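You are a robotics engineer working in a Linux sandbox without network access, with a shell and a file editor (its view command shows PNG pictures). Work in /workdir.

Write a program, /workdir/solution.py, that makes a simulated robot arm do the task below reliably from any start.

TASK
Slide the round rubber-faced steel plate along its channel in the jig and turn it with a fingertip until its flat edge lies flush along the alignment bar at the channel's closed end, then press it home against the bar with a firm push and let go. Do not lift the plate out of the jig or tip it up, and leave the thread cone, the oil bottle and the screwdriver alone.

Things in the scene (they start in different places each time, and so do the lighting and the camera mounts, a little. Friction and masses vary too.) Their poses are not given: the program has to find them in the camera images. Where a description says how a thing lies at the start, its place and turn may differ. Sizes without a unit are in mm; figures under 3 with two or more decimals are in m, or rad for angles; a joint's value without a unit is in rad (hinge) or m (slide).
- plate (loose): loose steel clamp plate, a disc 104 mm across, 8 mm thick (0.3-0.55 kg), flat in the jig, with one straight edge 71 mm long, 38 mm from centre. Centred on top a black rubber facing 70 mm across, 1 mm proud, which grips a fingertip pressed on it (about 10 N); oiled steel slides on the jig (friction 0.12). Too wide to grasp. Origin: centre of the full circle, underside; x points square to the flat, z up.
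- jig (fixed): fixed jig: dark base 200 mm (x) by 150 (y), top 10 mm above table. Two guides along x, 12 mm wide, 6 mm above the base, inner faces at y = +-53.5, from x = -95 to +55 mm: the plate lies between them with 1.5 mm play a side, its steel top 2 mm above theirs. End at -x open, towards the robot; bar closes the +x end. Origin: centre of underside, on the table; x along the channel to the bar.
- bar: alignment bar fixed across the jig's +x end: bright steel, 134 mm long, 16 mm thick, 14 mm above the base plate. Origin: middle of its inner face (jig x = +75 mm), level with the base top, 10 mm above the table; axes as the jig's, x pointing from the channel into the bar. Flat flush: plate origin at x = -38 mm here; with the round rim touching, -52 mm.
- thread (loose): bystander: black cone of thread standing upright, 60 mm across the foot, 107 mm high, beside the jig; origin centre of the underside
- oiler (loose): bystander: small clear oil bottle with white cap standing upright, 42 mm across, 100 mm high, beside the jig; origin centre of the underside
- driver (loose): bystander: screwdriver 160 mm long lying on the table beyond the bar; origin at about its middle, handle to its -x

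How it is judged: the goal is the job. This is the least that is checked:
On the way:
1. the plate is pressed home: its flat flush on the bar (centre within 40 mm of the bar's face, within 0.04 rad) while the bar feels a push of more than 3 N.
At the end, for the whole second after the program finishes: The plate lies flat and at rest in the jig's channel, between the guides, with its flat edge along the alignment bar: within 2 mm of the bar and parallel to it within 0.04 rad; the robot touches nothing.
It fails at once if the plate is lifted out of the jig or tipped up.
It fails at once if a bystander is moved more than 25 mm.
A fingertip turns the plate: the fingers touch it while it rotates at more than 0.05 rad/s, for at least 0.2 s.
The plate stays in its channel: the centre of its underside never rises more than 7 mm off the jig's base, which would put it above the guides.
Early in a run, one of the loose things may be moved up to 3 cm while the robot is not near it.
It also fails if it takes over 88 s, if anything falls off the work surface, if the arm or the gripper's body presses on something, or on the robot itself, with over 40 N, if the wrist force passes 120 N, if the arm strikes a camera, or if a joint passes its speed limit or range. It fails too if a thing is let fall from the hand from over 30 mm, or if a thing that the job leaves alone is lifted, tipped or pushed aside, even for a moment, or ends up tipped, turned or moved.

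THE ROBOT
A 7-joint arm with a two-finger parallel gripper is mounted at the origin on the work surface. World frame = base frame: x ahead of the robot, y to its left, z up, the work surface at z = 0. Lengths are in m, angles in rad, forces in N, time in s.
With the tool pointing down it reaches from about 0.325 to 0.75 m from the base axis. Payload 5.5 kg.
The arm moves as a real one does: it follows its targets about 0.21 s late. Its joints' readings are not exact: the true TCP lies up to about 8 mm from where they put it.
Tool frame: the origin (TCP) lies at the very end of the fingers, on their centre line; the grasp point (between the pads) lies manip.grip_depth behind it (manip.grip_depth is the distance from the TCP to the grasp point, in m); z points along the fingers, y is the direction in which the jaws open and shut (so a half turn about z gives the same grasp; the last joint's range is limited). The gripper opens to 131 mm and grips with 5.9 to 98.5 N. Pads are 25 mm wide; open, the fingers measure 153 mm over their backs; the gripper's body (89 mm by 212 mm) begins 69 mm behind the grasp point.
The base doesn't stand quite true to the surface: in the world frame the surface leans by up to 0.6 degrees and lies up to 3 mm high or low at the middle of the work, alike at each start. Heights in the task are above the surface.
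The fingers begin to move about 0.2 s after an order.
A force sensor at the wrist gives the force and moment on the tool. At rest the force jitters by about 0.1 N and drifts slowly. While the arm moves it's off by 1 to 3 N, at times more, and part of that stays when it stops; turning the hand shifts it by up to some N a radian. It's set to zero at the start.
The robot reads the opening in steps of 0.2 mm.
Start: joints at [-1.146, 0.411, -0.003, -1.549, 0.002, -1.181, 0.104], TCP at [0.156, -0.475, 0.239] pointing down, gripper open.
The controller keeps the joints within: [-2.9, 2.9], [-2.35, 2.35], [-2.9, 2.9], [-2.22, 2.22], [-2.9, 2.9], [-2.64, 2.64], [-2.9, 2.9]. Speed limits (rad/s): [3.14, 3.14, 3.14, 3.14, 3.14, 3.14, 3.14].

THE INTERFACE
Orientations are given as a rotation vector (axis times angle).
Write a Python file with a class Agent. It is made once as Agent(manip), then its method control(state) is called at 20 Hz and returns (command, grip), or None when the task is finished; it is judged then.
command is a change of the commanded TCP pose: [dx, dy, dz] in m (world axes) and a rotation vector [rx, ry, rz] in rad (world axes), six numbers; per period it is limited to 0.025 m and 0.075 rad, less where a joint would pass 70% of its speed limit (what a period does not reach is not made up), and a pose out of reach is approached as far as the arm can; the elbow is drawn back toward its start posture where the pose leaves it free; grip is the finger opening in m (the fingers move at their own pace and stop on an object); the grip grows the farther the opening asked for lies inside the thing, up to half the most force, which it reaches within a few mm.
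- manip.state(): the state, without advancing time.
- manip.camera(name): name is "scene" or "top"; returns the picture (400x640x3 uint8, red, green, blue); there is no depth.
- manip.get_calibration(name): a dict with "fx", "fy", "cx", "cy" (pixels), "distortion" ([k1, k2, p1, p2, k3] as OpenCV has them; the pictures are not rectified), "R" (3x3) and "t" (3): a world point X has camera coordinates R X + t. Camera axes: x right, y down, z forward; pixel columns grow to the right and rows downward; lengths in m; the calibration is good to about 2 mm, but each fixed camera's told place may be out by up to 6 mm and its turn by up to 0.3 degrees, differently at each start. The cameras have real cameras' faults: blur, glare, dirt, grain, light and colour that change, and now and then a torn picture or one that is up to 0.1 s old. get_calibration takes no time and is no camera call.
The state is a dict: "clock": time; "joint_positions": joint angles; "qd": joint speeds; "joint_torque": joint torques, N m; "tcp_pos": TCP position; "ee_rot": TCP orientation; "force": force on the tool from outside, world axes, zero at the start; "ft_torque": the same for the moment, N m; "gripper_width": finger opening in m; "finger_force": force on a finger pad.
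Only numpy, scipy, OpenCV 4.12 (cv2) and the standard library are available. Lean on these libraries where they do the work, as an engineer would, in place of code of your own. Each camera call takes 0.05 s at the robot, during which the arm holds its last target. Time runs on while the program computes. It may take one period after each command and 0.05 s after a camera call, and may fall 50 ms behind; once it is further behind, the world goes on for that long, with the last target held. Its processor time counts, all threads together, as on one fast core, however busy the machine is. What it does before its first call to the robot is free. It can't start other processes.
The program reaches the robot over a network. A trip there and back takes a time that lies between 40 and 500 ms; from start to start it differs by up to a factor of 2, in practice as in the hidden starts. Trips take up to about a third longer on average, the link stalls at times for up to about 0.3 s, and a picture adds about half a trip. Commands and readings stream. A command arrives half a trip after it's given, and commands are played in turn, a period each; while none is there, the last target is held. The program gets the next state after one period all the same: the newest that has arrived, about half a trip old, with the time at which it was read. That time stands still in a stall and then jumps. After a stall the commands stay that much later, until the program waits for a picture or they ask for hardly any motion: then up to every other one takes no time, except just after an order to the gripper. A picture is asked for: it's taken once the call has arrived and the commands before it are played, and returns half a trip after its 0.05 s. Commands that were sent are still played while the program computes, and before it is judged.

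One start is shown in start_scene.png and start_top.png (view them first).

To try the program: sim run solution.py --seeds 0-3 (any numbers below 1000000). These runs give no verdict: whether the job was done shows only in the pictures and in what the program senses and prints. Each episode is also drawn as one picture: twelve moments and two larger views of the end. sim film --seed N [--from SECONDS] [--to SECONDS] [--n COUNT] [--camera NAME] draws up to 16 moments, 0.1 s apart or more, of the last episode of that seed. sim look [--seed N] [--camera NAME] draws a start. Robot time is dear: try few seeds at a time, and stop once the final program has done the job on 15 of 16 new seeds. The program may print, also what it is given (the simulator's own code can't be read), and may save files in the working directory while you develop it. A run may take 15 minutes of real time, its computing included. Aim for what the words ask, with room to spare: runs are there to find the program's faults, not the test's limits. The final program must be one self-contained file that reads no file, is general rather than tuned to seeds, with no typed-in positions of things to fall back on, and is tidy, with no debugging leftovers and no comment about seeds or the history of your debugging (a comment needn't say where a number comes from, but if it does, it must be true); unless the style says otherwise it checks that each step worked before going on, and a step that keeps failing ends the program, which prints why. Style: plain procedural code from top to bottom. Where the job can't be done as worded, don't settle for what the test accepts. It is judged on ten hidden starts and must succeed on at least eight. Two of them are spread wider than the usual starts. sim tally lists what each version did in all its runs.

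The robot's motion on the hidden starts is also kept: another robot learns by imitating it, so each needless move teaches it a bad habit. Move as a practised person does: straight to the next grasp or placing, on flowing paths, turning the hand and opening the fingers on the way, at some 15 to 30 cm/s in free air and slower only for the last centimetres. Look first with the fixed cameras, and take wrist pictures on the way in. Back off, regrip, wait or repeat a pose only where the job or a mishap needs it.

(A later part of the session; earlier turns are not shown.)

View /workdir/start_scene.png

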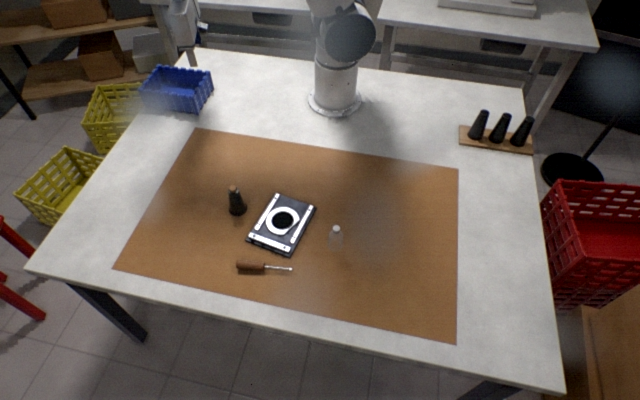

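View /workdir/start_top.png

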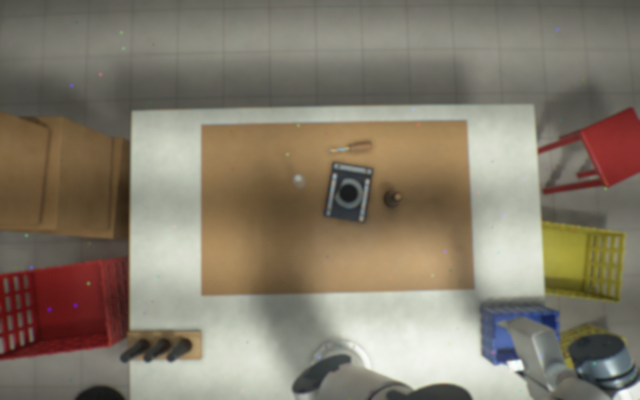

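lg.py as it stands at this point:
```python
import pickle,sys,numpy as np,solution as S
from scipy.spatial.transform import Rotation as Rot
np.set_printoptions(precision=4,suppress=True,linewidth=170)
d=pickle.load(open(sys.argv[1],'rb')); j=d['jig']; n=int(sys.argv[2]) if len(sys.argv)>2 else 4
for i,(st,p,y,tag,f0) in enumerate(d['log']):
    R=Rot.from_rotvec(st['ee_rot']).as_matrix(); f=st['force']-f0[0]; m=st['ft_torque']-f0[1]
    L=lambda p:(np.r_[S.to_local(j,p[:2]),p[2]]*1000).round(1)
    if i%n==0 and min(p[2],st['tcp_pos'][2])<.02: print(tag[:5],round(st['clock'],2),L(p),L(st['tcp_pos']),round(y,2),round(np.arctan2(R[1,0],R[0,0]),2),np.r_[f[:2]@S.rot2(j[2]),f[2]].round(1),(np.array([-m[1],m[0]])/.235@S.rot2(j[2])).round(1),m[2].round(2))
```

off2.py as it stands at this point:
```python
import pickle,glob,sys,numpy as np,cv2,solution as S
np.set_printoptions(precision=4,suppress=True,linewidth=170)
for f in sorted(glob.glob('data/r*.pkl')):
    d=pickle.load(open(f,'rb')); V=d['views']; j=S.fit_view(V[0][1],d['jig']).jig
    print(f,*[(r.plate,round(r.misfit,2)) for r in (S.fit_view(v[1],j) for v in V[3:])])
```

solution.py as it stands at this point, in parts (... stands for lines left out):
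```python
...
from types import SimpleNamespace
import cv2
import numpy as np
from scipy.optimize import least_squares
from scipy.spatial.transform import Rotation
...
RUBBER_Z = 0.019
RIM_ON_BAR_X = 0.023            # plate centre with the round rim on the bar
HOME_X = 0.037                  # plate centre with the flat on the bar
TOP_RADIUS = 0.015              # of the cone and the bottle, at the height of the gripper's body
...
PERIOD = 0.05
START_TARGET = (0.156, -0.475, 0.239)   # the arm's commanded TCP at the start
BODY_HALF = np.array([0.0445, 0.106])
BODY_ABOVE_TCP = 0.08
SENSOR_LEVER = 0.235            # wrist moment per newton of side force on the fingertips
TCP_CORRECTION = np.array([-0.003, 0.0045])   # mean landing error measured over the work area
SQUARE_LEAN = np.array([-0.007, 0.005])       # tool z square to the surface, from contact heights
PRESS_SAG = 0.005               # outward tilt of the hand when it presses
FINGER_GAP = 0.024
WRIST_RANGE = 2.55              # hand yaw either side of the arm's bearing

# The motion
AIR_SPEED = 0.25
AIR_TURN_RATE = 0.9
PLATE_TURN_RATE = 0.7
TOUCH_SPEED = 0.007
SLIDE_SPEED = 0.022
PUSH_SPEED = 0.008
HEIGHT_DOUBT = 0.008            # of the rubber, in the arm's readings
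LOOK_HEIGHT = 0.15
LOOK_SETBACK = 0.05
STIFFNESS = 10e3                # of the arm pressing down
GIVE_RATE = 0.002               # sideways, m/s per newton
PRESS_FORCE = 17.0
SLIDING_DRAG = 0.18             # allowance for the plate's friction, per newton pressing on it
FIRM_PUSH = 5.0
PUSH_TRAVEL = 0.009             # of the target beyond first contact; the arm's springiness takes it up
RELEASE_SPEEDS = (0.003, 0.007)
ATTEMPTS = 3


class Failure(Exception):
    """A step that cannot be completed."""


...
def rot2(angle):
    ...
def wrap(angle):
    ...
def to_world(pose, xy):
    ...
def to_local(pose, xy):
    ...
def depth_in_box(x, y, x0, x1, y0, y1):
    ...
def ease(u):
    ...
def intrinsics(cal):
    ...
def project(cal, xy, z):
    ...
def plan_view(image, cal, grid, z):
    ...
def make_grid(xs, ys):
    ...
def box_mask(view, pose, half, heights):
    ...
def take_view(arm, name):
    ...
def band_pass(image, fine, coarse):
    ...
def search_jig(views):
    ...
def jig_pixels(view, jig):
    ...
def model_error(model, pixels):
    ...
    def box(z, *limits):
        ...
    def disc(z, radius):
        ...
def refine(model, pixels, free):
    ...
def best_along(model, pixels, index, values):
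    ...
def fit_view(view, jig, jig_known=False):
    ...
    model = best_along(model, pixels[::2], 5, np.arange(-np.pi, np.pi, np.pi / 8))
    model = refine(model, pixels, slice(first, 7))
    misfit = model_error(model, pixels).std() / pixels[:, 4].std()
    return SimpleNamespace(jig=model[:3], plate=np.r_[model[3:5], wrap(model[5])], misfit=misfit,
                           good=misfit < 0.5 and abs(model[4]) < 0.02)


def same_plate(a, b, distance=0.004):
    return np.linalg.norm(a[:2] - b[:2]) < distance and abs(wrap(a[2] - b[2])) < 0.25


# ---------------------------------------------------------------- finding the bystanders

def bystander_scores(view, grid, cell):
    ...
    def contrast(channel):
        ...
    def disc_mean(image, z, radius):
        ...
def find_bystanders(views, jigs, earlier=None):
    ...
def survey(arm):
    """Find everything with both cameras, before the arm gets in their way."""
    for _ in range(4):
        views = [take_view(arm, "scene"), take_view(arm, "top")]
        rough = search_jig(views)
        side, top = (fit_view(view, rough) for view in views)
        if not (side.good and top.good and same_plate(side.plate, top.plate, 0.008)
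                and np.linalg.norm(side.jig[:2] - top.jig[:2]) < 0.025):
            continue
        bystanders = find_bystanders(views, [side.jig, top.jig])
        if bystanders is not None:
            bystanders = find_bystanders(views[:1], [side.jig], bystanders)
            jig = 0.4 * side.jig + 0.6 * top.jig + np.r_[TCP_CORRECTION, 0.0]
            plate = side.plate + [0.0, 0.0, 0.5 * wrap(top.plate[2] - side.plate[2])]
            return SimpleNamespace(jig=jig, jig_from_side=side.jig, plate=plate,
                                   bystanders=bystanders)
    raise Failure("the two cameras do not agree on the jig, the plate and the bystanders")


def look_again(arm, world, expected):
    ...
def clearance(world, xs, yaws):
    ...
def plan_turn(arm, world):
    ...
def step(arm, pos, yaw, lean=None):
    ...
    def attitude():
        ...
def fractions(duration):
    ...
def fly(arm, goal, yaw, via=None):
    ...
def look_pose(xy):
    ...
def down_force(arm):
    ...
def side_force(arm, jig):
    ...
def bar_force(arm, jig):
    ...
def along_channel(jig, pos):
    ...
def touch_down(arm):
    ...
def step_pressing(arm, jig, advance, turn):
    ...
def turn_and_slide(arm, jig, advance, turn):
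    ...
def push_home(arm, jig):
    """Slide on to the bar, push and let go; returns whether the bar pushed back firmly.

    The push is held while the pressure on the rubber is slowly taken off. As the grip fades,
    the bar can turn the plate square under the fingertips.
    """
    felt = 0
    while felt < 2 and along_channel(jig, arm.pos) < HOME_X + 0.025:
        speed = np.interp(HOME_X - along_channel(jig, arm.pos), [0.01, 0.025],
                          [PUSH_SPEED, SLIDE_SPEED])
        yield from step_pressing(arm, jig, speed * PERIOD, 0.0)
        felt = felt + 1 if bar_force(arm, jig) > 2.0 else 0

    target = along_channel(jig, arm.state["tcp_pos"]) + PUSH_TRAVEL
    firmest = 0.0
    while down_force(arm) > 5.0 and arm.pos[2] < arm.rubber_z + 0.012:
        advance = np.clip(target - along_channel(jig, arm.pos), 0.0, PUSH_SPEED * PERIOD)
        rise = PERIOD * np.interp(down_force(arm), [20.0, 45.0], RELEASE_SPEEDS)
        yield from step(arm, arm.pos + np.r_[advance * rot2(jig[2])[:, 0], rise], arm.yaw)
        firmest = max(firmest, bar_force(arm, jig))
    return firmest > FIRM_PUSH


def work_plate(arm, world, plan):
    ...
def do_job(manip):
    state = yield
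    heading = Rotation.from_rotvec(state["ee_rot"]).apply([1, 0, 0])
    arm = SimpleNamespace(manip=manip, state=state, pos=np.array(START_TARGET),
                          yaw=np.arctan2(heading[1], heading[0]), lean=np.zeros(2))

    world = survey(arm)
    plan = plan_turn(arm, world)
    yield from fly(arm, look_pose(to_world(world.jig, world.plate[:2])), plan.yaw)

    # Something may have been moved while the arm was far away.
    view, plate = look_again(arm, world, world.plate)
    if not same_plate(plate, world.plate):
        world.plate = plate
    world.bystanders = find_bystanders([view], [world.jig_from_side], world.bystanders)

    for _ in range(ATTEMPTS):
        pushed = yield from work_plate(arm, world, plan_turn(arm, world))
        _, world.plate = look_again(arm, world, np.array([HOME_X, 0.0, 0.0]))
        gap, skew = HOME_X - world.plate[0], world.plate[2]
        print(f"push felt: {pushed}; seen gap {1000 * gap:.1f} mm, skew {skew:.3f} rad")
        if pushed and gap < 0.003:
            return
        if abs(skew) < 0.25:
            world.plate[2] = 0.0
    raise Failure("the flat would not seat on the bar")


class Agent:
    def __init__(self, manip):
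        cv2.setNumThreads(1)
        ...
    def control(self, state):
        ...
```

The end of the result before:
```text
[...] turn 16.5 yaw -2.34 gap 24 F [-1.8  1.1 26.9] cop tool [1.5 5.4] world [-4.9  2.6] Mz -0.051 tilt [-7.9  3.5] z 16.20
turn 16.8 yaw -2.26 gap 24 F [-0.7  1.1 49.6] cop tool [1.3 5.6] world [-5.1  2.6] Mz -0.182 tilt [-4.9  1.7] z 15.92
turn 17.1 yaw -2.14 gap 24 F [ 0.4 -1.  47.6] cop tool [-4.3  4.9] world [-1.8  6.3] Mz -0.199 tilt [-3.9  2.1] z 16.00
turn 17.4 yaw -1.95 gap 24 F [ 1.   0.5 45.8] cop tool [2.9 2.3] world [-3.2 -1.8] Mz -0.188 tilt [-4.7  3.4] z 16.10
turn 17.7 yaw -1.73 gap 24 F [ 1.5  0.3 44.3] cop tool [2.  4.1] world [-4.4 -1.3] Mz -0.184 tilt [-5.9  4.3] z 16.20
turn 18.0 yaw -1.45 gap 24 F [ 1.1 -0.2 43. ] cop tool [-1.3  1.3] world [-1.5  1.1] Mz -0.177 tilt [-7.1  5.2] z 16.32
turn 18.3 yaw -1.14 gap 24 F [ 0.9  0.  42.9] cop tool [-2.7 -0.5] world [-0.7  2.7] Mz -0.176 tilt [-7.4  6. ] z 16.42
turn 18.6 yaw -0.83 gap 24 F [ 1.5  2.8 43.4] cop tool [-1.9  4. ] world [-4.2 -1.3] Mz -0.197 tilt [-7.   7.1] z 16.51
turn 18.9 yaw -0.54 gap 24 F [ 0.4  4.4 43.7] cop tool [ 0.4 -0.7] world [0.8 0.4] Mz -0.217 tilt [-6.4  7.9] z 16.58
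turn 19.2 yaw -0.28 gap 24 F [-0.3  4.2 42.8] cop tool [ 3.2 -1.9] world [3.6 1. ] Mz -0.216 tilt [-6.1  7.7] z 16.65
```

```bash
cd /workdir; sed -i 's/^FINGER_GAP = 0.024/FINGER_GAP = 0.02/' solution.py; cat > inj.py <<'E'

_wp=work_plate; _n=[0]
def work_plate(arm,world,plan):
    if not _n[0]:
        e=.2*(1 if int(world.jig[0]*1e4)%2 else -1); plan.turn+=e; print('INJ',e)
    _n[0]+=1
    return (yield from _wp(arm,world,plan))
E
cat solution.py rec.py inj.py > x.py; sim run x.py --seeds 7-10 | tee out.txt;  for f in $(grep -o 'data/r.*pkl' out.txt); do echo $f; python3 lg.py $f 3 | awk '/^fly/&&!s{s=NR} !s||NR<s+3' | tail -22; done
```

```text
seed 7: ran (13.8 s, 0.28 s of it while the program computed)
  peaks (forces smoothed over 0.04 s; joint_speed as a share of its limit): {'wrist_N': 55.63, 'joint_speed': 0.34}
  printed:
      fit [ 0.463   0.0268 -0.2755] [-0.0235 -0.0001 -1.8629] 0.25
      fit [ 0.4661  0.0216 -0.2724] [-0.021   0.0006 -1.8792] 0.24
      by [ 0.036  0.164 -0.024 -0.172]
      by [ 0.04   0.168 -0.024 -0.172]
      plan {'cost': 3.871, 'gap': 0.042, 'yaw': -1.253, 'turn': 1.871, 'strokes': 1.0, 'x_end': 0.018}
      fit [ 0.463   0.0268 -0.2755] [-0.0233  0.     -1.8601] 0.24
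      by [ 0.04   0.168 -0.024 -0.172]
      plan {'cost': 3.871, 'gap': 0.042, 'yaw': -1.253, 'turn': 1.871, 'strokes': 1.0, 'x_end': 0.018}
    INJ -0.2
      fit [ 0.463   0.0268 -0.2755] [ 0.0351 -0.0016 -0.0865] 0.21
    push felt: True; seen gap 1.9 mm, skew -0.087 rad
    done: the plate is home
    data/r20259201.pkl
seed 8: ran (13.82 s, 0.26 s of it while the program computed)
  peaks (forces smoothed over 0.04 s; joint_speed as a share of its limit): {'wrist_N': 43.2, 'joint_speed': 0.28}
  printed:
      fit [0.5071 0.0476 0.2852] [0.0041 0.0002 2.592 ] 0.24
      fit [0.4995 0.0474 0.287 ] [ 0.0028 -0.0005  2.6039] 0.22
      by [-0.032  0.164 -0.032 -0.18 ]
      by [-0.036  0.168 -0.036 -0.18 ]
      plan {'cost': 4.886, 'gap': 0.043, 'yaw': 0.187, 'turn': -2.598, 'strokes': 1.0, 'x_end': 0.018}
      fit [0.5071 0.0476 0.2852] [0.004  0.0003 2.6007] 0.29
      by [-0.036  0.168 -0.036 -0.18 ]
      plan {'cost': 4.598, 'gap': 0.043, 'yaw': 0.187, 'turn': -2.598, 'strokes': 1.0, 'x_end': 0.018}
    INJ 0.2
      fit [0.5071 0.0476 0.2852] [ 0.0351  0.0021 -0.1313] 0.28
    push felt: True; seen gap 1.9 mm, skew -0.131 rad
    done: the plate is home
    data/r20260245.pkl
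seed 9: ran (12.23 s, 0.26 s of it while the program computed)
  peaks (forces smoothed over 0.04 s; joint_speed as a share of its limit): {'wrist_N': 54.13, 'joint_speed': 0.48}
  printed:
      fit [ 0.5006 -0.0981  0.2763] [-0.0026  0.0013 -1.432 ] 0.27
      fit [ 0.5067 -0.1     0.2665] [-0.0028 -0.0002 -1.4565] 0.22
      by [-0.044 -0.152 -0.052  0.164]
      by [-0.044 -0.152 -0.056  0.164]
      plan {'cost': 3.629, 'gap': 0.04, 'yaw': -2.133, 'turn': 1.444, 'strokes': 1.0, 'x_end': 0.018}
      fit [ 0.5006 -0.0981  0.2763] [-0.0026  0.0013 -1.4401] 0.28
      by [-0.048 -0.152 -0.056  0.164]
      plan {'cost': 3.447, 'gap': 0.04, 'yaw': -2.133, 'turn': 1.444, 'strokes': 1.0, 'x_end': 0.018}
    INJ -0.2
      fit [ 0.5006 -0.0981  0.2763] [0.0349 0.0009 0.0998] 0.24
    push felt: True; seen gap 2.1 mm, skew 0.100 rad
    done: the plate is home
    data/r20258962.pkl
seed 10: ran (13.22 s, 0.28 s of it while the program computed)
  peaks (forces smoothed over 0.04 s; joint_speed as a share of its limit): {'wrist_N': 42.9, 'joint_speed': 0.28}
  printed:
      fit [ 0.5596 -0.0674 -0.359 ] [-0.0124 -0.0004 -1.7533] 0.34
      fit [ 0.5539 -0.0739 -0.3552] [-0.0125 -0.0011 -1.7786] 0.23
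      by [ 0.     0.188  0.012 -0.16 ]
      by [ 0.     0.188  0.012 -0.16 ]
      plan {'cost': 4.064, 'gap': 0.03, 'yaw': -1.253, 'turn': 1.766, 'strokes': 1.0, 'x_end': 0.018}
      fit [ 0.5596 -0.0674 -0.359 ] [-0.0124 -0.0004 -1.759 ] 0.34
      by [ 0.     0.188  0.012 -0.16 ]
      plan {'cost': 4.064, 'gap': 0.03, 'yaw': -1.253, 'turn': 1.766, 'strokes': 1.0, 'x_end': 0.018}
    INJ -0.2
      fit [ 0.5596 -0.0674 -0.359 ] [0.0352 0.0007 0.1019] 0.32
    push felt: True; seen gap 1.8 mm, skew 0.102 rad
    done: the plate is home
    data/r20259109.pkl
seed 7 drawn, picture: /workdir/pics/film_31_7.png
seed 8 drawn, picture: /workdir/pics/film_31_8.png
seed 9 drawn, picture: /workdir/pics/film_31_9.png
seed 10 drawn, picture: /workdir/pics/film_31_10.png
4 run
data/r20259201.pkl
push_ 8.25 [25.7 -3.8 16.9] [23.3 -3.5 17.3] 0.42 0.42 [-4.9 -0.7 14.2] [-2.2  0.2] 0.05
push_ 8.4 [27.  -3.8 16.9] [25.1 -3.5 17.3] 0.42 0.42 [-5.1 -0.2 13.8] [-2.2  0.2] 0.05
push_ 8.55 [28.2 -3.8 16.8] [26.7 -3.5 17.2] 0.42 0.42 [-5.  -0.2 14.1] [-2.2  0.3] 0.06
push_ 8.7 [29.4 -3.8 16.8] [28.2 -3.5 17.2] 0.42 0.42 [-4.8 -0.4 13.8] [-2.3  0.2] 0.05
push_ 8.85 [30.6 -3.8 16.7] [29.4 -3.5 17.2] 0.42 0.42 [-4.9  0.  14.1] [-2.3  0.3] 0.05
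push_ 9.0 [31.8 -3.8 16.7] [30.7 -3.4 17.1] 0.42 0.42 [-5.   0.3 14.6] [-2.4  0.3] 0.05
push_ 9.14 [33.  -3.8 16.6] [31.8 -3.5 17.1] 0.42 0.42 [-4.7 -0.  15. ] [-2.5  0.3] 0.06
push_ 9.3 [34.2 -3.8 16.6] [33.1 -3.5 17.1] 0.42 0.42 [-5.3 -0.3 15.7] [-2.5  0.3] 0.05
push_ 9.45 [35.4 -3.8 16.5] [34.4 -3.5 17. ] 0.42 0.42 [-5.7 -0.4 16.2] [-2.6  0.4] 0.06
push_ 9.6 [36.6 -3.8 16.5] [35.6 -3.5 17. ] 0.42 0.42 [-5.7  0.4 16.9] [-2.6  0.4] 0.06
push_ 9.75 [37.8 -3.8 16.5] [36.8 -3.5 17. ] 0.42 0.42 [-5.4 -0.3 16.9] [-2.7  0.4] 0.06
push_ 9.9 [39.  -3.8 16.4] [38.  -3.5 16.9] 0.42 0.42 [-5.  -0.4 17.3] [-2.7  0.4] 0.05
push_ 10.04 [40.2 -3.8 16.4] [39.2 -3.5 16.9] 0.42 0.42 [-5.3  0.1 17.5] [-2.7  0.4] 0.06
push_ 10.2 [41.4 -3.8 16.4] [39.9 -3.5 16.9] 0.42 0.42 [-7.6  0.2 20. ] [-4.9  0.8] 0.09
push_ 10.35 [42.6 -3.8 16.8] [40.1 -3.6 16.8] 0.42 0.42 [-10.4   0.8  23.4] [-7.8  1.4] 0.15
push_ 10.5 [43.8 -3.8 17.4] [40.4 -3.8 16.8] 0.42 0.42 [-13.    1.2  27.3] [-10.7   1.7] 0.23
push_ 10.64 [45.  -3.8 18. ] [40.6 -3.9 16.8] 0.42 0.42 [-15.    1.4  27.6] [-12.5   1.8] 0.29
push_ 10.8 [46.2 -3.8 18.6] [40.8 -4.  16.8] 0.42 0.42 [-15.6   0.8  23. ] [-12.9   1.2] 0.3
push_ 10.95 [47.4 -3.8 19. ] [42.3 -4.3 16.9] 0.42 0.42 [-11.3   0.1  12.9] [-9.   0.4] 0.19
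fly 11.1 [47.7 -3.8 23.5] [46.1 -3.4 17.2] 0.42 0.42 [-3.   0.1 -0.6] [-0.2  0.1] 0.04
fly 11.25 [46.4 -4.2 43.1] [46.8 -3.8 17.9] 0.42 0.42 [-3.6 -0.4  0.1] [-0.3  0. ] 0.04
fly 11.37 [40.8 -5.9 71.8] [46.9 -4.1 18.9] 0.42 0.42 [-3.   0.  -0.4] [-0.1  0.1] 0.04
data/r20260245.pkl
turn_ 8.38 [14.8  3.6 15.6] [17.   2.  16.3] -1.88 -1.53 [-6.8  7.2 21.3] [-0.   5.1] 0.23
turn_ 8.53 [15.4  4.5 15.6] [17.1  2.5 16.3] -1.99 -1.67 [-8.4  7.7 22.1] [-1.2  4.3] 0.26
turn_ 8.68 [16.   5.1 15.7] [17.5  3.1 16.3] -2.07 -1.79 [-7.1  6.6 21.2] [-1.2  2.8] 0.23
turn_ 8.83 [16.6  5.2 15.7] [18.3  3.6 16.3] -2.14 -1.91 [-7.8  5.5 18.1] [-0.5  1.4] 0.22
turn_ 8.98 [17.2  5.2 15.7] [18.8  4.  16.3] -2.19 -2.01 [-6.2  4.6 18.4] [-0.5  0.6] 0.22
turn_ 9.13 [17.8  5.2 15.7] [19.4  4.4 16.3] -2.21 -2.09 [-7.2  3.9 18.8] [-0.6  0.5] 0.21
push_ 9.28 [19.6  5.2 15.7] [19.7  4.5 16.3] -2.21 -2.15 [-6.8  6.6 17.3] [-0.2  0.8] 0.24
push_ 9.43 [21.7  5.4 15.7] [19.7  4.6 16.2] -2.21 -2.19 [-7.8  7.8 21.7] [-1.2  2.8] 0.26
push_ 9.55 [23.6  6.6 15.9] [20.3  4.6 16. ] -2.21 -2.2 [-11.4  11.5  42.5] [-4.5  6. ] 0.25
push_ 9.73 [25.2  7.9 16. ] [22.   4.6 16. ] -2.21 -2.21 [-11.7  10.3  41.7] [-5.2  5.4] 0.13
push_ 9.88 [26.6  8.6 15.9] [23.8  4.8 16.1] -2.21 -2.21 [-10.7   7.7  37. ] [-4.5  2.7] 0.13
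push_ 10.03 [27.8  8.6 15.9] [25.1  5.  16.1] -2.21 -2.21 [-13.7   4.9  33.6] [-7.3 -0.4] 0.1
push_ 10.18 [28.9  8.6 16.2] [25.4  5.1 16.1] -2.21 -2.21 [-16.3   3.5  35.6] [-9.6 -2. ] 0.04
push_ 10.32 [30.1  8.6 17.1] [25.6  5.3 16.1] -2.21 -2.21 [-18.2   3.5  38. ] [-11.9  -2. ] -0.01
push_ 10.47 [31.3  8.6 18. ] [25.7  5.3 16.1] -2.21 -2.21 [-20.5   3.9  39.5] [-14.   -1.7] -0.03
push_ 10.63 [32.5  8.6 18.9] [25.9  5.5 16.2] -2.21 -2.21 [-21.8   3.8  36.3] [-15.4  -2. ] -0.09
push_ 10.78 [33.7  8.6 19.6] [26.2  5.7 16.3] -2.21 -2.22 [-23.4   3.8  31.8] [-17.2  -1.9] -0.17
push_ 10.93 [34.4  8.6 20.3] [26.6  6.  16.3] -2.21 -2.22 [-25.5   4.9  27.6] [-18.5  -0.9] -0.14
push_ 11.08 [34.4  8.6 20.8] [30.2  7.6 16.5] -2.21 -2.21 [-14.7   4.3  13.8] [-7.9 -1.2] -0.04
fly 11.23 [34.4  8.6 22.2] [32.9  8.2 16.7] -2.21 -2.21 [-8.2  4.4  2.2] [-1.3 -1.1] 0.11
fly 11.38 [33.7  8.7 36.7] [34.   9.3 17.5] -2.21 -2.21 [-7.1  4.9 -0.3] [-0.2  0.1] 0.14
fly 11.53 [29.7  9.3 62.6] [34.1  8.8 19.8] -2.21 -2.21 [-6.7  5.  -0.2] [-0.2 -0. ] 0.14
data/r20258962.pkl
turn_ 6.82 [16.3  4.3 15.8] [11.7 -1.7 16.1] -0.91 -1.18 [ 0.1  2.8 49. ] [-2.9  1.4] -0.24
turn_ 6.97 [18.   4.3 15.8] [13.7 -1.6 16.1] -0.89 -1.06 [-1.1  1.1 46.6] [-3.2 -0.6] -0.21
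push_ 7.12 [20.3  4.3 15.8] [15.5 -1.2 16.1] -0.89 -0.97 [-0.3  0.  45.4] [-2.8 -1.2] -0.2
push_ 7.27 [22.4  4.1 15.9] [16.  -0.7 16.2] -0.89 -0.92 [ 1.9  0.6 40.9] [-0.2 -1.4] -0.21
push_ 7.42 [24.1  4.  16. ] [17.2  0.2 16.4] -0.89 -0.9 [-1.1  0.2 21.8] [-2.5 -2.1] 0.01
push_ 7.57 [25.7  4.  16. ] [19.   1.2 16.4] -0.89 -0.89 [-1.9  2.1 24.6] [-3.6  0.1] 0.01
push_ 7.72 [27.   4.  16.1] [21.   1.2 16.4] -0.89 -0.89 [-1.2  1.9 23.9] [-3.3  0. ] 0.01
push_ 7.88 [28.2  4.  16.1] [22.7  1.2 16.3] -0.89 -0.89 [-1.3  2.  22.4] [-3.2 -0.1] 0.02
push_ 8.02 [29.4  4.  16.1] [24.   1.2 16.3] -0.89 -0.89 [-1.1  1.6 22. ] [-3.1 -0.1] 0.03
push_ 8.18 [30.6  4.  16.1] [25.3  1.2 16.3] -0.89 -0.89 [-1.4  1.7 21.8] [-3.1 -0.1] 0.03
push_ 8.32 [31.8  4.  16.1] [26.4  1.2 16.3] -0.89 -0.89 [-1.3  1.7 21.6] [-3.1 -0.1] 0.03
push_ 8.47 [33.   4.  16.1] [27.7  1.3 16.3] -0.89 -0.89 [-1.4  1.8 21.5] [-3.1 -0.1] 0.03
push_ 8.62 [34.2  4.  16.1] [28.2  1.2 16.2] -0.89 -0.89 [-3.   2.3 23.1] [-4.7  0.3] 0.04
push_ 8.77 [35.4  4.  16.1] [28.3  1.2 16.2] -0.89 -0.89 [-5.2  2.7 25.4] [-6.9  0.8] 0.07
push_ 8.92 [36.6  4.  16.7] [28.5  1.2 16.2] -0.89 -0.89 [-7.1  3.  27.8] [-9.1  1.2] 0.11
push_ 9.07 [37.4  4.  17.3] [28.6  1.1 16.1] -0.89 -0.89 [-9.6  3.1 29.6] [-11.2   1.6] 0.16
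push_ 9.22 [37.4  4.  18. ] [28.7  1.1 16.1] -0.89 -0.89 [-11.    2.5  27.9] [-12.6   1. ] 0.18
push_ 9.37 [37.4  4.  18.6] [28.9  1.1 16.2] -0.89 -0.89 [-11.3   1.6  22.7] [-13.   -0.1] 0.18
push_ 9.53 [37.4  4.  19. ] [29.6  1.3 16.3] -0.89 -0.89 [-8.8  0.6 14.5] [-10.1  -0.8] 0.14
fly 9.68 [37.4  4.  20.4] [32.7  2.7 16.4] -0.89 -0.89 [-1.1  1.7  4.3] [-2.8 -0.4] 0.06
fly 9.81 [36.8  4.3 35.3] [34.6  3.3 16.7] -0.89 -0.89 [ 2.1  1.2 -0.2] [ 0.1 -0.1] 0.02
fly 9.97 [33.1  5.9 61.7] [36.   3.9 18.2] -0.89 -0.89 [ 2.2  2.  -0.5] [ 0.1 -0.2] 0.02
data/r20259109.pkl
turn_ 7.78 [16.6 -0.4 15.9] [16.3 -0.6 16.1] 0.3 0.08 [ 1.8 -1.4 33.7] [-1.   0.6] -0.08
push_ 7.93 [18.8 -0.4 15.9] [17.1 -0.8 16.2] 0.31 0.18 [ 2.6 -2.  31.9] [0.  0.9] -0.08
push_ 8.07 [21.1 -0.4 15.9] [17.2 -1.1 16.3] 0.31 0.25 [ 2.  -0.9 20.4] [-0.4  0.7] -0.03
push_ 8.22 [23.  -0.4 15.9] [18.7 -1.  16.5] 0.31 0.29 [-0.5 -1.9 10.3] [-1.6  0.2] 0.05
push_ 8.38 [24.7 -0.4 15.9] [21.4 -0.3 16.4] 0.31 0.31 [ 0.8 -1.  11.1] [-1.6  0.4] 0.07
push_ 8.52 [26.1 -0.4 15.8] [23.3 -0.5 16.4] 0.31 0.31 [ 1.  -1.6 10.6] [-1.5  0.3] 0.06
push_ 8.68 [27.4 -0.4 15.8] [25.4 -0.5 16.3] 0.31 0.31 [ 0.5 -1.7 10.5] [-1.5  0.3] 0.06
push_ 8.82 [28.6 -0.4 15.7] [26.9 -0.4 16.3] 0.31 0.31 [ 0.6 -1.6 10.2] [-1.6  0.3] 0.06
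push_ 8.97 [29.8 -0.4 15.6] [28.3 -0.4 16.3] 0.31 0.31 [ 0.6 -1.5 11.1] [-1.7  0.4] 0.08
push_ 9.12 [31.  -0.4 15.4] [29.6 -0.4 16.2] 0.31 0.31 [ 1.  -1.7 11.4] [-1.8  0.4] 0.07
push_ 9.28 [32.2 -0.4 15.3] [30.9 -0.4 16.2] 0.31 0.31 [ 0.6 -1.8 11.6] [-1.8  0.5] 0.07
push_ 9.42 [33.4 -0.4 15.2] [32.1 -0.4 16.2] 0.31 0.31 [ 0.8 -1.8 12.7] [-1.9  0.5] 0.07
push_ 9.57 [34.6 -0.4 15.2] [32.7 -0.4 16.1] 0.31 0.31 [-2.1 -1.1 15.9] [-4.8  0.9] 0.11
push_ 9.72 [35.7 -0.4 15.5] [32.9 -0.6 16. ] 0.31 0.31 [-5.2 -0.9 20.3] [-8.  1.] 0.17
push_ 9.88 [36.9 -0.4 16. ] [33.1 -0.7 15.9] 0.31 0.31 [-8.7 -0.8 24.6] [-11.2   1.2] 0.24
push_ 10.03 [38.1 -0.4 16.6] [33.4 -0.8 15.9] 0.31 0.31 [-11.4  -0.8  26.7] [-14.    1.2] 0.29
push_ 10.18 [39.3 -0.4 17.2] [33.7 -1.  15.9] 0.31 0.31 [-12.4  -1.   25.6] [-15.2   0.9] 0.33
push_ 10.33 [40.5 -0.4 17.7] [35.2 -1.3 16. ] 0.31 0.31 [-8.2 -2.4 17.2] [-11.1  -0.3] 0.24
push_ 10.47 [41.7 -0.4 18.1] [37.6 -0.9 16.1] 0.31 0.31 [-2.7 -2.4  8.3] [-5.7 -0.1] 0.17
fly 10.62 [41.8 -0.4 22.7] [39.7 -0.3 16.2] 0.31 0.31 [ 1.6 -1.8  0.5] [-0.9  0.1] 0.07
fly 10.77 [40.4 -0.7 42.5] [40.9 -0.4 16.8] 0.31 0.31 [ 2.2 -1.9  0.6] [-0.2  0.2] 0.07
fly 10.92 [34.7 -2.  71.4] [41.3 -0.5 17.7] 0.31 0.31 [ 2.  -1.3  0.1] [-0.2  0.2] 0.06
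```

```bash
cd /workdir; cat > off4.py <<'E'
import pickle,glob,sys,numpy as np,cv2,solution as S
from scipy.optimize import least_squares
np.set_printoptions(precision=4,suppress=True,linewidth=170)
def barx(v,j,lo=.06,hi=.10):
    px=S.jig_pixels(v,j); l=S.to_local(j,px[:,:2]+.024*px[:,2:4]); px=px[(l[:,0]>lo)&(l[:,0]<hi)&(abs(l[:,1])<.06)]
    ax=np.r_[np.cos(j[2]),np.sin(j[2]),0]
    s=least_squares(lambda u:S.model_error(np.r_[j+ax*u[0],-.1,0,0,u[1]],px),[0,.004],x_scale=[.002,.0005])
    return s.x[0]
def platex(v,j,p):
    px=S.jig_pixels(v,j); l=S.to_local(j,px[:,:2]+.019*px[:,2:4]); px=px[(np.linalg.norm(l-p[:2],axis=1)<.044)&(l[:,0]<.064)]
    s=least_squares(lambda u:S.model_error(np.r_[j,u[:2],0,u[2]],px),[*p[:2],.004],x_scale=[.002,.002,.0005])
    return s.x[0]
for f in sys.argv[1:]:
    d=pickle.load(open('data/r%s.pkl'%f,'rb')); V=d['views']; J={n:S.fit_view(v,d['jig']).jig for n,v,_ in V[:2]}; B={n:barx(v,J[n]) for n,v,_ in V[:2]}; out=[]
    for n,v,_ in V[3:]:
        r=S.fit_view(v,J[n],True); out.append('%s %.1f %.1f %.1f'%(n[0],37-r.plate[0]*1e3,37-(r.plate[0]-B[n])*1e3,37-(platex(v,J[n],r.plate)-B[n])*1e3))
    print(f,out)
E
python3 off4.py 19762224 19768134 19827892 20000161 19994609 20007982 19998738 20259201 20260245 20258962 20259109
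```

```text
19762224 ['s -0.3 -0.3 -0.0']
19768134 ['s -0.2 0.2 0.0']
19827892 ['s 1.8 1.8 1.8', 's 1.9 1.8 1.8', 't 0.9 1.2 2.1', 't 0.9 1.2 2.1']
20000161 ['s 1.5 0.7 0.2', 's 1.4 0.7 0.3', 't 0.9 1.1 1.0', 's 1.4 0.6 0.0', 't 0.9 1.1 1.0']
19994609 ['s 0.4 0.3 0.1', 's 0.4 0.3 0.1', 't -0.8 -0.4 0.4', 's 0.4 0.3 0.2', 't -0.9 -0.5 0.2']
20007982 ['s 4.5 4.4 4.3', 's 3.2 3.0 3.2', 's 0.7 0.5 0.4', 's 0.8 0.6 0.2', 't 0.7 0.6 0.5', 's 0.9 0.8 0.4', 't 0.8 0.6 0.5']
19998738 ['s 0.4 0.5 0.6', 's 0.3 0.4 1.1', 's 0.3 0.4 0.5', 't -0.3 0.2 -0.1', 's 0.8 1.0 0.9', 't -0.2 0.3 -0.2']
20259201 ['s 1.9 2.0 2.1']
20260245 ['s 1.9 1.7 0.9']
20258962 ['s 2.2 1.6 0.7']
20259109 ['s 1.8 1.2 0.5']
```

```bash
cd /workdir; python3 - <<'E'
s=open('solution.py').read()
a=s.index("    target = along_channel(jig, arm.state"); b=s.index("def work_plate")
s=s[:a]+'''    left, firmest = PUSH_TRAVEL, 0.0
    while down_force(arm) > 5.0 and arm.pos[2] < arm.rubber_z + 0.012:
        advance = min(left, 1.5 * PUSH_SPEED * PERIOD)
        left -= advance
        rise = PERIOD * np.interp(down_force(arm), [18.0, 45.0],
                                  [0.0 if advance else 0.4 * RELEASE_SPEED, RELEASE_SPEED])
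        yield from step(arm, arm.pos + np.r_[advance * rot2(jig[2])[:, 0], rise], arm.yaw)
        firmest = max(firmest, bar_force(arm, jig))
    return firmest > FIRM_PUSH


'''+s[b:]
s=s.replace("RELEASE_SPEEDS = (0.003, 0.007)","RELEASE_SPEED = 0.008").replace("PUSH_TRAVEL = 0.009             # of the target beyond first contact; the arm's springiness takes it up","PUSH_TRAVEL = 0.008             # of the target once the bar is felt; the arm springs by as much")
s=s.replace('''def same_plate(''','''def pixels_within(pixels, jig, z, inside):
    """The pixels whose place at height z, in the jig's frame, passes the test."""
    return pixels[inside(*to_local(jig, pixels[:, :2] + z * pixels[:, 2:4]).T)]


def bar_shift(view, jig, plate):
    """How far up the channel the bar itself is seen from where the whole jig's fit puts it."""
    pixels = pixels_within(jig_pixels(view, jig), jig, 0.024,
                           lambda x, y: (abs(x - 0.08) < 0.02) & (abs(y) < 0.06))
    fit = least_squares(
        lambda u: model_error(np.r_[to_world(jig, [u[0], 0.0]), jig[2], plate, u[1]], pixels),
        [0.0, 0.004], x_scale=[0.002, 0.0005], max_nfev=12)
    return fit.x[0]


def gap_to_bar(view, world):
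    """Distance of the plate from home, measured on the rubber's edge alone.

    The bar hides the flat, but any skew shows as a gap: 0.04 rad holds the plate 1.4 mm off.
    """
    jig, (px, py, _) = world.jig_from_side, world.plate
    pixels = pixels_within(jig_pixels(view, jig), jig, RUBBER_Z,
                           lambda x, y: (np.hypot(x - px, y - py) < 0.044) & (x < 0.064))
    fit = least_squares(lambda u: model_error(np.r_[jig, u[:2], 0.0, u[2]], pixels),
                        [px, py, 0.004], x_scale=[0.002, 0.002, 0.0005], max_nfev=12)
    return HOME_X + world.bar_shift - fit.x[0]


def same_plate(''')
s=s.replace("""plate=plate,
                                   bystanders=bystanders)""","""plate=plate,
                                   bar_shift=bar_shift(views[0], side.jig, side.plate),
                                   bystanders=bystanders)""")
a=s.index("    for _ in range(ATTEMPTS)"); b=s.index('    raise Failure("the flat would')
s=s[:a]+'''    for _ in range(ATTEMPTS):
        pushed = yield from work_plate(arm, world, plan_turn(arm, world))
        view, world.plate = look_again(arm, world, np.array([HOME_X, 0.0, 0.0]))
        gap = gap_to_bar(view, world)
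        print(f"firm push felt: {pushed}; gap to the bar: {1000 * gap:.1f} mm")
        if pushed and gap < HOME_GAP:
            return
        if gap < 0.005:
            world.plate[2] = 0.0    # too near the bar to read the angle; a push alone squares it
'''+s[b:]
s=s.replace("ATTEMPTS = 3","HOME_GAP = 0.0012\nATTEMPTS = 4")
open('solution.py','w').write(s)
E
cat > off5.py <<'E'
import pickle,glob,sys,numpy as np,cv2,solution as S
from types import SimpleNamespace as N
np.set_printoptions(precision=3,suppress=True,linewidth=170)
for f in sorted(glob.glob('data/r*.pkl'))[int(sys.argv[1]):]:
    d=pickle.load(open(f,'rb')); V=d['views']; a=S.fit_view(V[0][1],d['jig']); b=S.fit_view(V[1][1],d['jig'])
    B=S.find_bystanders([V[0][1],V[1][1]],[a.jig,b.jig]); B=S.find_bystanders([V[0][1]],[a.jig],B)
    w=N(jig_from_side=a.jig,bar_shift=S.bar_shift(V[0][1],a.jig,a.plate)); out=[]
    for n,v,_ in V[3:]:
        if n=='scene': w.plate=S.fit_view(v,a.jig,True).plate; out.append(round(float(S.gap_to_bar(v,w))*1e3,1)); last=v
    print(f,out,((S.find_bystanders([last],[a.jig],B)-B)*1e3).ravel())
E
python3 off5.py 3
cat solution.py rec.py inj.py > x.py; sim run x.py --seeds 4,7,11,12 | tee out.txt | grep -v ' by ';  for f in $(grep -o 'data/r.*pkl' out.txt); do echo $f; python3 lg.py $f 3 | awk '/^fly/&&!s{s=NR} !s||NR<s+2' | tail -14; done
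```

```text
data/r19762224.pkl [-0.0] [0. 0. 0. 0.]
data/r19764172.pkl [0.1] [ 4. -4.  0.  0.]
data/r19768134.pkl [0.0] [ 4. -4.  0.  0.]
data/r19827892.pkl [1.8, 1.8] [0. 0. 0. 0.]
data/r19829597.pkl [0.1, 0.2] [0. 0. 0. 0.]
data/r19835769.pkl [1.6, 0.4, 0.9] [0. 0. 0. 0.]
data/r19838023.pkl [5.9, 6.2, 2.8, 1.8] [-4.  0.  0.  0.]
data/r19994609.pkl [0.1, 0.1, 0.2] [0. 0. 0. 0.]
data/r19998738.pkl [0.6, 1.1, 0.5, 0.9] [0. 0. 0. 0.]
data/r20000161.pkl [0.3, 0.3, 0.1] [0. 0. 0. 0.]
data/r20007982.pkl [4.3, 3.2, 0.4, 0.2, 0.4] [-4.  0.  0.  0.]
data/r20113037.pkl [64.2, 51.9, 63.5, 52.6] [0. 0. 0. 0.]
data/r20114005.pkl [69.7, 56.5, 69.3, 54.9] [-4.  0.  0.  0.]
data/r20226265.pkl [70.8, 57.0] [-4.  0.  0.  0.]
data/r20230080.pkl [63.4, 54.6] [0. 0. 0. 0.]
data/r20258962.pkl [0.8] [-4.  0.  0.  0.]
data/r20259109.pkl [0.5] [ 0.  0.  8. 28.]
data/r20259201.pkl [2.1] [ 0. -4. 36. 16.]
data/r20260245.pkl [0.8] [0. 0. 0. 0.]
seed 4: ran (14.88 s, 0.31 s of it while the program computed)
  peaks (forces smoothed over 0.04 s; joint_speed as a share of its limit): {'wrist_N': 58.92, 'joint_speed': 0.29}
  printed:
      fit [ 0.5123  0.0018 -0.4096] [-0.0089  0.0009  1.7929] 0.31
      fit [ 0.5132  0.0036 -0.426 ] [-0.0083  0.      1.7942] 0.21
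      plan {'cost': 4.201, 'gap': 0.03, 'yaw': -0.693, 'turn': -1.794, 'strokes': 1.0, 'x_end': 0.018}
      fit [ 0.5123  0.0018 -0.4096] [-0.0091  0.0006  1.8968] 0.37
      plan {'cost': 4.089, 'gap': 0.03, 'yaw': -0.693, 'turn': -1.794, 'strokes': 1.0, 'x_end': 0.018}
    INJ -0.2
      fit [ 0.5123  0.0018 -0.4096] [ 0.0363 -0.0008  0.0824] 0.32
    firm push felt: True; gap to the bar: 0.2 mm
    done: the plate is home
    data/r20363617.pkl
seed 7: ran (14.01 s, 0.28 s of it while the program computed)
  peaks (forces smoothed over 0.04 s; joint_speed as a share of its limit): {'wrist_N': 55.63, 'joint_speed': 0.34}
  printed:
      fit [ 0.463   0.0268 -0.2755] [-0.0235 -0.0001 -1.8629] 0.25
      fit [ 0.4661  0.0216 -0.2724] [-0.021   0.0006 -1.8792] 0.24
      plan {'cost': 3.871, 'gap': 0.042, 'yaw': -1.253, 'turn': 1.871, 'strokes': 1.0, 'x_end': 0.018}
      fit [ 0.463   0.0268 -0.2755] [-0.0233  0.     -1.8601] 0.24
      plan {'cost': 3.871, 'gap': 0.042, 'yaw': -1.253, 'turn': 1.871, 'strokes': 1.0, 'x_end': 0.018}
    INJ -0.2
      fit [ 0.463   0.0268 -0.2755] [ 0.0365 -0.0015 -0.1035] 0.21
    firm push felt: True; gap to the bar: 0.5 mm
    done: the plate is home
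    data/r20362433.pkl
seed 11: ran (31.45 s, 0.42 s of it while the program computed)
  peaks (forces smoothed over 0.04 s; joint_speed as a share of its limit): {'wrist_N': 45.07, 'joint_speed': 0.27}
  printed:
      fit [ 0.5265 -0.0412 -0.4607] [-0.0301  0.0028  1.6116] 0.35
      fit [ 0.5225 -0.0368 -0.4746] [-0.0299  0.0008  1.6225] 0.33
      plan {'cost': 3.921, 'gap': 0.045, 'yaw': -0.933, 'turn': -1.617, 'strokes': 1.0, 'x_end': -0.03}
      fit [ 0.5265 -0.0412 -0.4607] [-0.0298  0.0031  1.6007] 0.35
      plan {'cost': 3.857, 'gap': 0.045, 'yaw': -0.933, 'turn': -1.617, 'strokes': 1.0, 'x_end': -0.03}
    INJ 0.2
      fit [ 0.5265 -0.0412 -0.4607] [ 0.0351  0.0008 -0.0949] 0.34
    firm push felt: True; gap to the bar: 2.9 mm
      plan {'cost': 2.0, 'gap': 0.053, 'yaw': -2.35, 'turn': -0.0, 'strokes': 1.0, 'x_end': 0.035}
      fit [ 0.5265 -0.0412 -0.4607] [ 0.0354 -0.0003 -0.1053] 0.34
    firm push felt: True; gap to the bar: 2.5 mm
      plan {'cost': 2.0, 'gap': 0.053, 'yaw': -2.35, 'turn': -0.0, 'strokes': 1.0, 'x_end': 0.035}
      fit [ 0.5265 -0.0412 -0.4607] [ 0.0354 -0.0003 -0.1053] 0.34
    firm push felt: True; gap to the bar: 2.6 mm
      plan {'cost': 2.0, 'gap': 0.053, 'yaw': -2.35, 'turn': -0.0, 'strokes': 1.0, 'x_end': 0.035}
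      fit [ 0.5265 -0.0412 -0.4607] [ 0.0354 -0.0003 -0.1051] 0.34
    firm push felt: True; gap to the bar: 2.6 mm
    stopped: the flat would not seat on the bar
    data/r20378338.pkl
seed 12: ran (19.07 s, 0.25 s of it while the program computed)
  peaks (forces smoothed over 0.04 s; joint_speed as a share of its limit): {'wrist_N': 56.85, 'joint_speed': 0.29}
  printed:
      fit [ 0.6411  0.0481 -0.3191] [-0.0186 -0.001   1.5635] 0.3
      fit [ 0.6342  0.0498 -0.3303] [-0.0196 -0.0006  1.5619] 0.22
      plan {'cost': 3.643, 'gap': 0.047, 'yaw': -0.853, 'turn': -1.563, 'strokes': 1.0, 'x_end': 0.018}
      fit [ 0.6411  0.0481 -0.3191] [-0.0187 -0.001   1.5557] 0.3
      plan {'cost': 3.563, 'gap': 0.043, 'yaw': -0.853, 'turn': -1.563, 'strokes': 1.0, 'x_end': 0.018}
    INJ 0.2
      fit [ 0.6411  0.0481 -0.3191] [0.0353 0.0015 0.0912] 0.25
    firm push felt: True; gap to the bar: 1.3 mm
      plan {'cost': 2.0, 'gap': 0.11, 'yaw': -2.216, 'turn': -0.0, 'strokes': 1.0, 'x_end': 0.035}
      fit [ 0.6411  0.0481 -0.3191] [0.037  0.0014 0.1365] 0.25
    firm push felt: True; gap to the bar: -0.3 mm
    done: the plate is home
    data/r20367957.pkl
seed 4 drawn, picture: /workdir/pics/film_35_4.png
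seed 7 drawn, picture: /workdir/pics/film_35_7.png
seed 11 drawn, picture: /workdir/pics/film_35_11.png
seed 12 drawn, picture: /workdir/pics/film_35_12.png
4 run
data/r20363617.pkl
push_ 10.28 [36.6 10.  15.6] [34.8 10.2 15.8] -2.69 -2.69 [-6.8  3.8 33.5] [-4.9  0.4] -0.01
push_ 10.43 [37.8 10.  15.6] [36.  10.2 15.8] -2.69 -2.69 [-7.1  3.9 33.5] [-4.9  0.5] -0.02
push_ 10.58 [39.  10.  15.6] [37.1 10.2 15.8] -2.69 -2.69 [-6.8  4.2 33.9] [-5.   0.8] -0.02
push_ 10.73 [40.2 10.  15.6] [37.6 10.2 15.8] -2.69 -2.69 [-10.3   4.4  38.7] [-8.6  1. ] 0.01
push_ 10.88 [41.7 10.  16.4] [37.8 10.1 15.7] -2.69 -2.69 [-15.1   4.6  44.6] [-13.2   1.1] 0.06
push_ 11.03 [43.5 10.  17.6] [37.9 10.1 15.7] -2.69 -2.69 [-18.    5.5  49.7] [-16.4   1.7] 0.1
push_ 11.18 [45.3 10.  18.8] [38.  10.  15.6] -2.69 -2.69 [-19.9   6.3  54.4] [-18.5   2.7] 0.14
push_ 11.33 [47.1 10.  20. ] [38.1  9.9 15.6] -2.69 -2.69 [-20.7   7.6  55.5] [-19.1   3.9] 0.18
push_ 11.48 [48.5 10.  21.2] [38.2  9.9 15.7] -2.69 -2.68 [-21.8   7.8  49.2] [-20.4   3.6] 0.24
push_ 11.63 [48.5 10.  22.3] [38.5  9.6 15.8] -2.69 -2.68 [-22.2   7.   41.7] [-20.6   3.1] 0.28
push_ 11.78 [48.5 10.  23.3] [39.1  9.2 15.9] -2.69 -2.69 [-22.1   6.9  34. ] [-20.5   2.7] 0.17
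push_ 11.93 [48.5 10.  24. ] [40.4  9.5 16. ] -2.69 -2.69 [-18.9   6.7  23.1] [-16.8   2.9] 0.06
push_ 12.08 [48.5 10.  24.5] [41.9  9.4 16.3] -2.69 -2.69 [-10.5   5.    6.5] [-7.6  1.1] -0.05
fly 12.23 [48.3  9.9 33.3] [46.   8.7 18.1] -2.69 -2.69 [-2.7  4.5 -0.7] [-0.3  0.6] 0.01
data/r20362433.pkl
push_ 9.45 [35.4 -3.8 16.5] [34.4 -3.5 17. ] 0.42 0.42 [-5.7 -0.4 16.2] [-2.6  0.4] 0.06
push_ 9.6 [36.6 -3.8 16.5] [35.6 -3.5 17. ] 0.42 0.42 [-5.7  0.4 16.9] [-2.6  0.4] 0.06
push_ 9.75 [37.8 -3.8 16.5] [36.8 -3.5 17. ] 0.42 0.42 [-5.4 -0.3 16.9] [-2.7  0.4] 0.06
push_ 9.9 [39.  -3.8 16.4] [38.  -3.5 16.9] 0.42 0.42 [-5.  -0.4 17.3] [-2.7  0.4] 0.05
push_ 10.04 [40.2 -3.8 16.4] [39.2 -3.5 16.9] 0.42 0.42 [-5.3  0.1 17.5] [-2.7  0.4] 0.06
push_ 10.2 [41.4 -3.8 16.4] [39.9 -3.5 16.9] 0.42 0.42 [-7.6  0.2 20. ] [-4.9  0.8] 0.09
push_ 10.35 [43.  -3.8 16.6] [40.1 -3.6 16.8] 0.42 0.42 [-10.4   0.8  23.4] [-7.8  1.4] 0.15
push_ 10.5 [44.8 -3.8 16.9] [40.4 -3.8 16.8] 0.42 0.42 [-13.    1.2  27.3] [-10.7   1.7] 0.23
push_ 10.64 [46.6 -3.8 17.4] [40.6 -3.9 16.7] 0.42 0.42 [-16.    1.5  29.8] [-13.5   2. ] 0.31
push_ 10.8 [48.4 -3.8 18. ] [41.  -4.1 16.7] 0.42 0.42 [-19.    1.5  30.5] [-16.6   2.1] 0.41
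push_ 10.95 [49.8 -3.8 18.4] [41.9 -4.5 16.7] 0.42 0.42 [-19.2   1.2  27.3] [-17.2   1.5] 0.34
push_ 11.1 [49.8 -3.8 19. ] [45.7 -3.7 16.9] 0.42 0.42 [-10.2   1.2  10.2] [-7.5  1.2] 0.17
fly 11.25 [49.8 -3.8 20.4] [48.2 -3.2 17. ] 0.42 0.42 [-7.8  1.   4.9] [-4.6  1.5] 0.08
fly 11.37 [49.2 -4.  35.3] [50.1 -3.6 17.5] 0.42 0.42 [-2.8 -0.2 -0.5] [-0.1 -0. ] 0.04
data/r20378338.pkl
push_ 10.89 [33.6  9.6 15.5] [27.6  9.7 15.9] -2.35 -2.35 [-13.6   1.4  26.6] [-11.8   1.4] -0.18
push_ 11.05 [35.4  9.6 16. ] [27.8  9.7 15.9] -2.35 -2.35 [-17.1   1.7  29.3] [-15.4   1.7] -0.26
push_ 11.2 [37.2  9.6 16.4] [28.2  9.7 15.9] -2.35 -2.35 [-19.8   1.9  28. ] [-17.9   1.8] -0.31
push_ 11.35 [38.   9.6 16.9] [30.6  9.5 16. ] -2.35 -2.35 [-15.6   1.4  22. ] [-13.6   0.9] -0.26
push_ 11.5 [38.   9.6 17.3] [34.   9.5 16.1] -2.35 -2.35 [-10.1   0.7  12.6] [-8.   0.4] -0.18
push_ 11.65 [38.   9.6 17.8] [36.2  9.5 16.1] -2.35 -2.35 [-6.3  0.4  7.3] [-4.5  0.3] -0.11
push_ 11.8 [38.   9.6 18.3] [36.3  9.4 16.1] -2.35 -2.35 [-7.6  1.1 11.6] [-5.6  0.8] -0.14
push_ 11.95 [38.   9.6 18.8] [36.3  9.4 16. ] -2.35 -2.35 [-8.8  1.2 15.7] [-6.8  0.9] -0.15
push_ 12.09 [38.   9.6 19.3] [36.4  9.4 16. ] -2.35 -2.35 [-9.8  1.3 19.5] [-7.8  0.9] -0.17
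push_ 12.25 [38.   9.6 19.9] [36.4  9.4 15.9] -2.35 -2.35 [-10.9   1.3  23.2] [-8.9  0.9] -0.18
push_ 12.4 [38.   9.6 20.4] [36.5  9.4 16. ] -2.35 -2.35 [-10.3   0.4  17.6] [-8.4  0.1] -0.19
push_ 12.55 [38.   9.6 20.9] [37.5  9.7 16.1] -2.35 -2.35 [-5.6 -0.4  6.6] [-3.1 -0.1] -0.08
fly 12.7 [37.8  9.5 30.1] [38.1  9.8 16.4] -2.35 -2.35 [-1.7  0.  -0.7] [0.1 0. ] -0.02
fly 12.85 [35.5  8.5 53. ] [38.   9.8 18.5] -2.35 -2.35 [-2.4  0.3 -0.3] [-0. -0.] -0.02
data/r20367957.pkl
push_ 8.61 [28.2 -1.3 13.8] [26.7 -0.2 15.5] -2.22 -2.21 [-3.7  1.7 22.8] [-3.7 -0. ] 0.04
push_ 8.75 [29.4 -1.3 13.9] [28.2 -0.4 15.4] -2.22 -2.21 [-3.8  2.4 27.2] [-4.2  0.1] 0.04
push_ 8.91 [30.6 -1.3 14. ] [29.3 -0.5 15.3] -2.22 -2.21 [-6.7  1.9 34.1] [-6.7  0.3] 0.02
push_ 9.06 [32.  -1.3 14.5] [29.5 -0.5 15.3] -2.22 -2.21 [-10.5   2.7  42.1] [-10.8   0.5] -0.01
push_ 9.21 [33.8 -1.3 15.7] [29.7 -0.5 15.2] -2.22 -2.21 [-14.4   2.6  49.4] [-14.8   0.7] -0.06
push_ 9.35 [35.6 -1.3 16.9] [29.9 -0.5 15.1] -2.22 -2.22 [-17.5   2.8  53.5] [-18.    0.8] -0.1
push_ 9.51 [37.4 -1.3 18.1] [30.  -0.5 15.2] -2.22 -2.22 [-20.1   2.7  52.7] [-20.5   0.9] -0.16
push_ 9.65 [39.2 -1.3 19.3] [30.2 -0.5 15.3] -2.22 -2.22 [-21.4   2.9  46.5] [-21.5   0.7] -0.18
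push_ 9.81 [39.4 -1.3 20.4] [30.4 -0.5 15.3] -2.22 -2.22 [-23.    2.8  41.4] [-22.8   0.5] -0.22
push_ 9.96 [39.4 -1.3 21.4] [30.9 -0.6 15.4] -2.22 -2.22 [-23.4   2.8  36.2] [-23.    0.4] -0.26
push_ 10.11 [39.4 -1.3 22.3] [32.1 -0.6 15.6] -2.22 -2.22 [-16.4   2.   23.2] [-15.6  -0.1] -0.17
push_ 10.26 [39.4 -1.3 22.7] [34.8 -1.5 15.8] -2.22 -2.21 [-5.4  1.8  8.3] [-4.9 -0.4] -0.01
fly 10.41 [39.1 -1.4 31.7] [36.6 -1.4 16.4] -2.22 -2.22 [-0.4  1.8  0. ] [ 0.1 -0.3] 0.03
touch 12.87 [35.3  1.5 19.4] [37.   2.1 25.2] -2.22 -2.22 [ 0.5 -0.4  1. ] [-0.1 -0. ] 0.01
```

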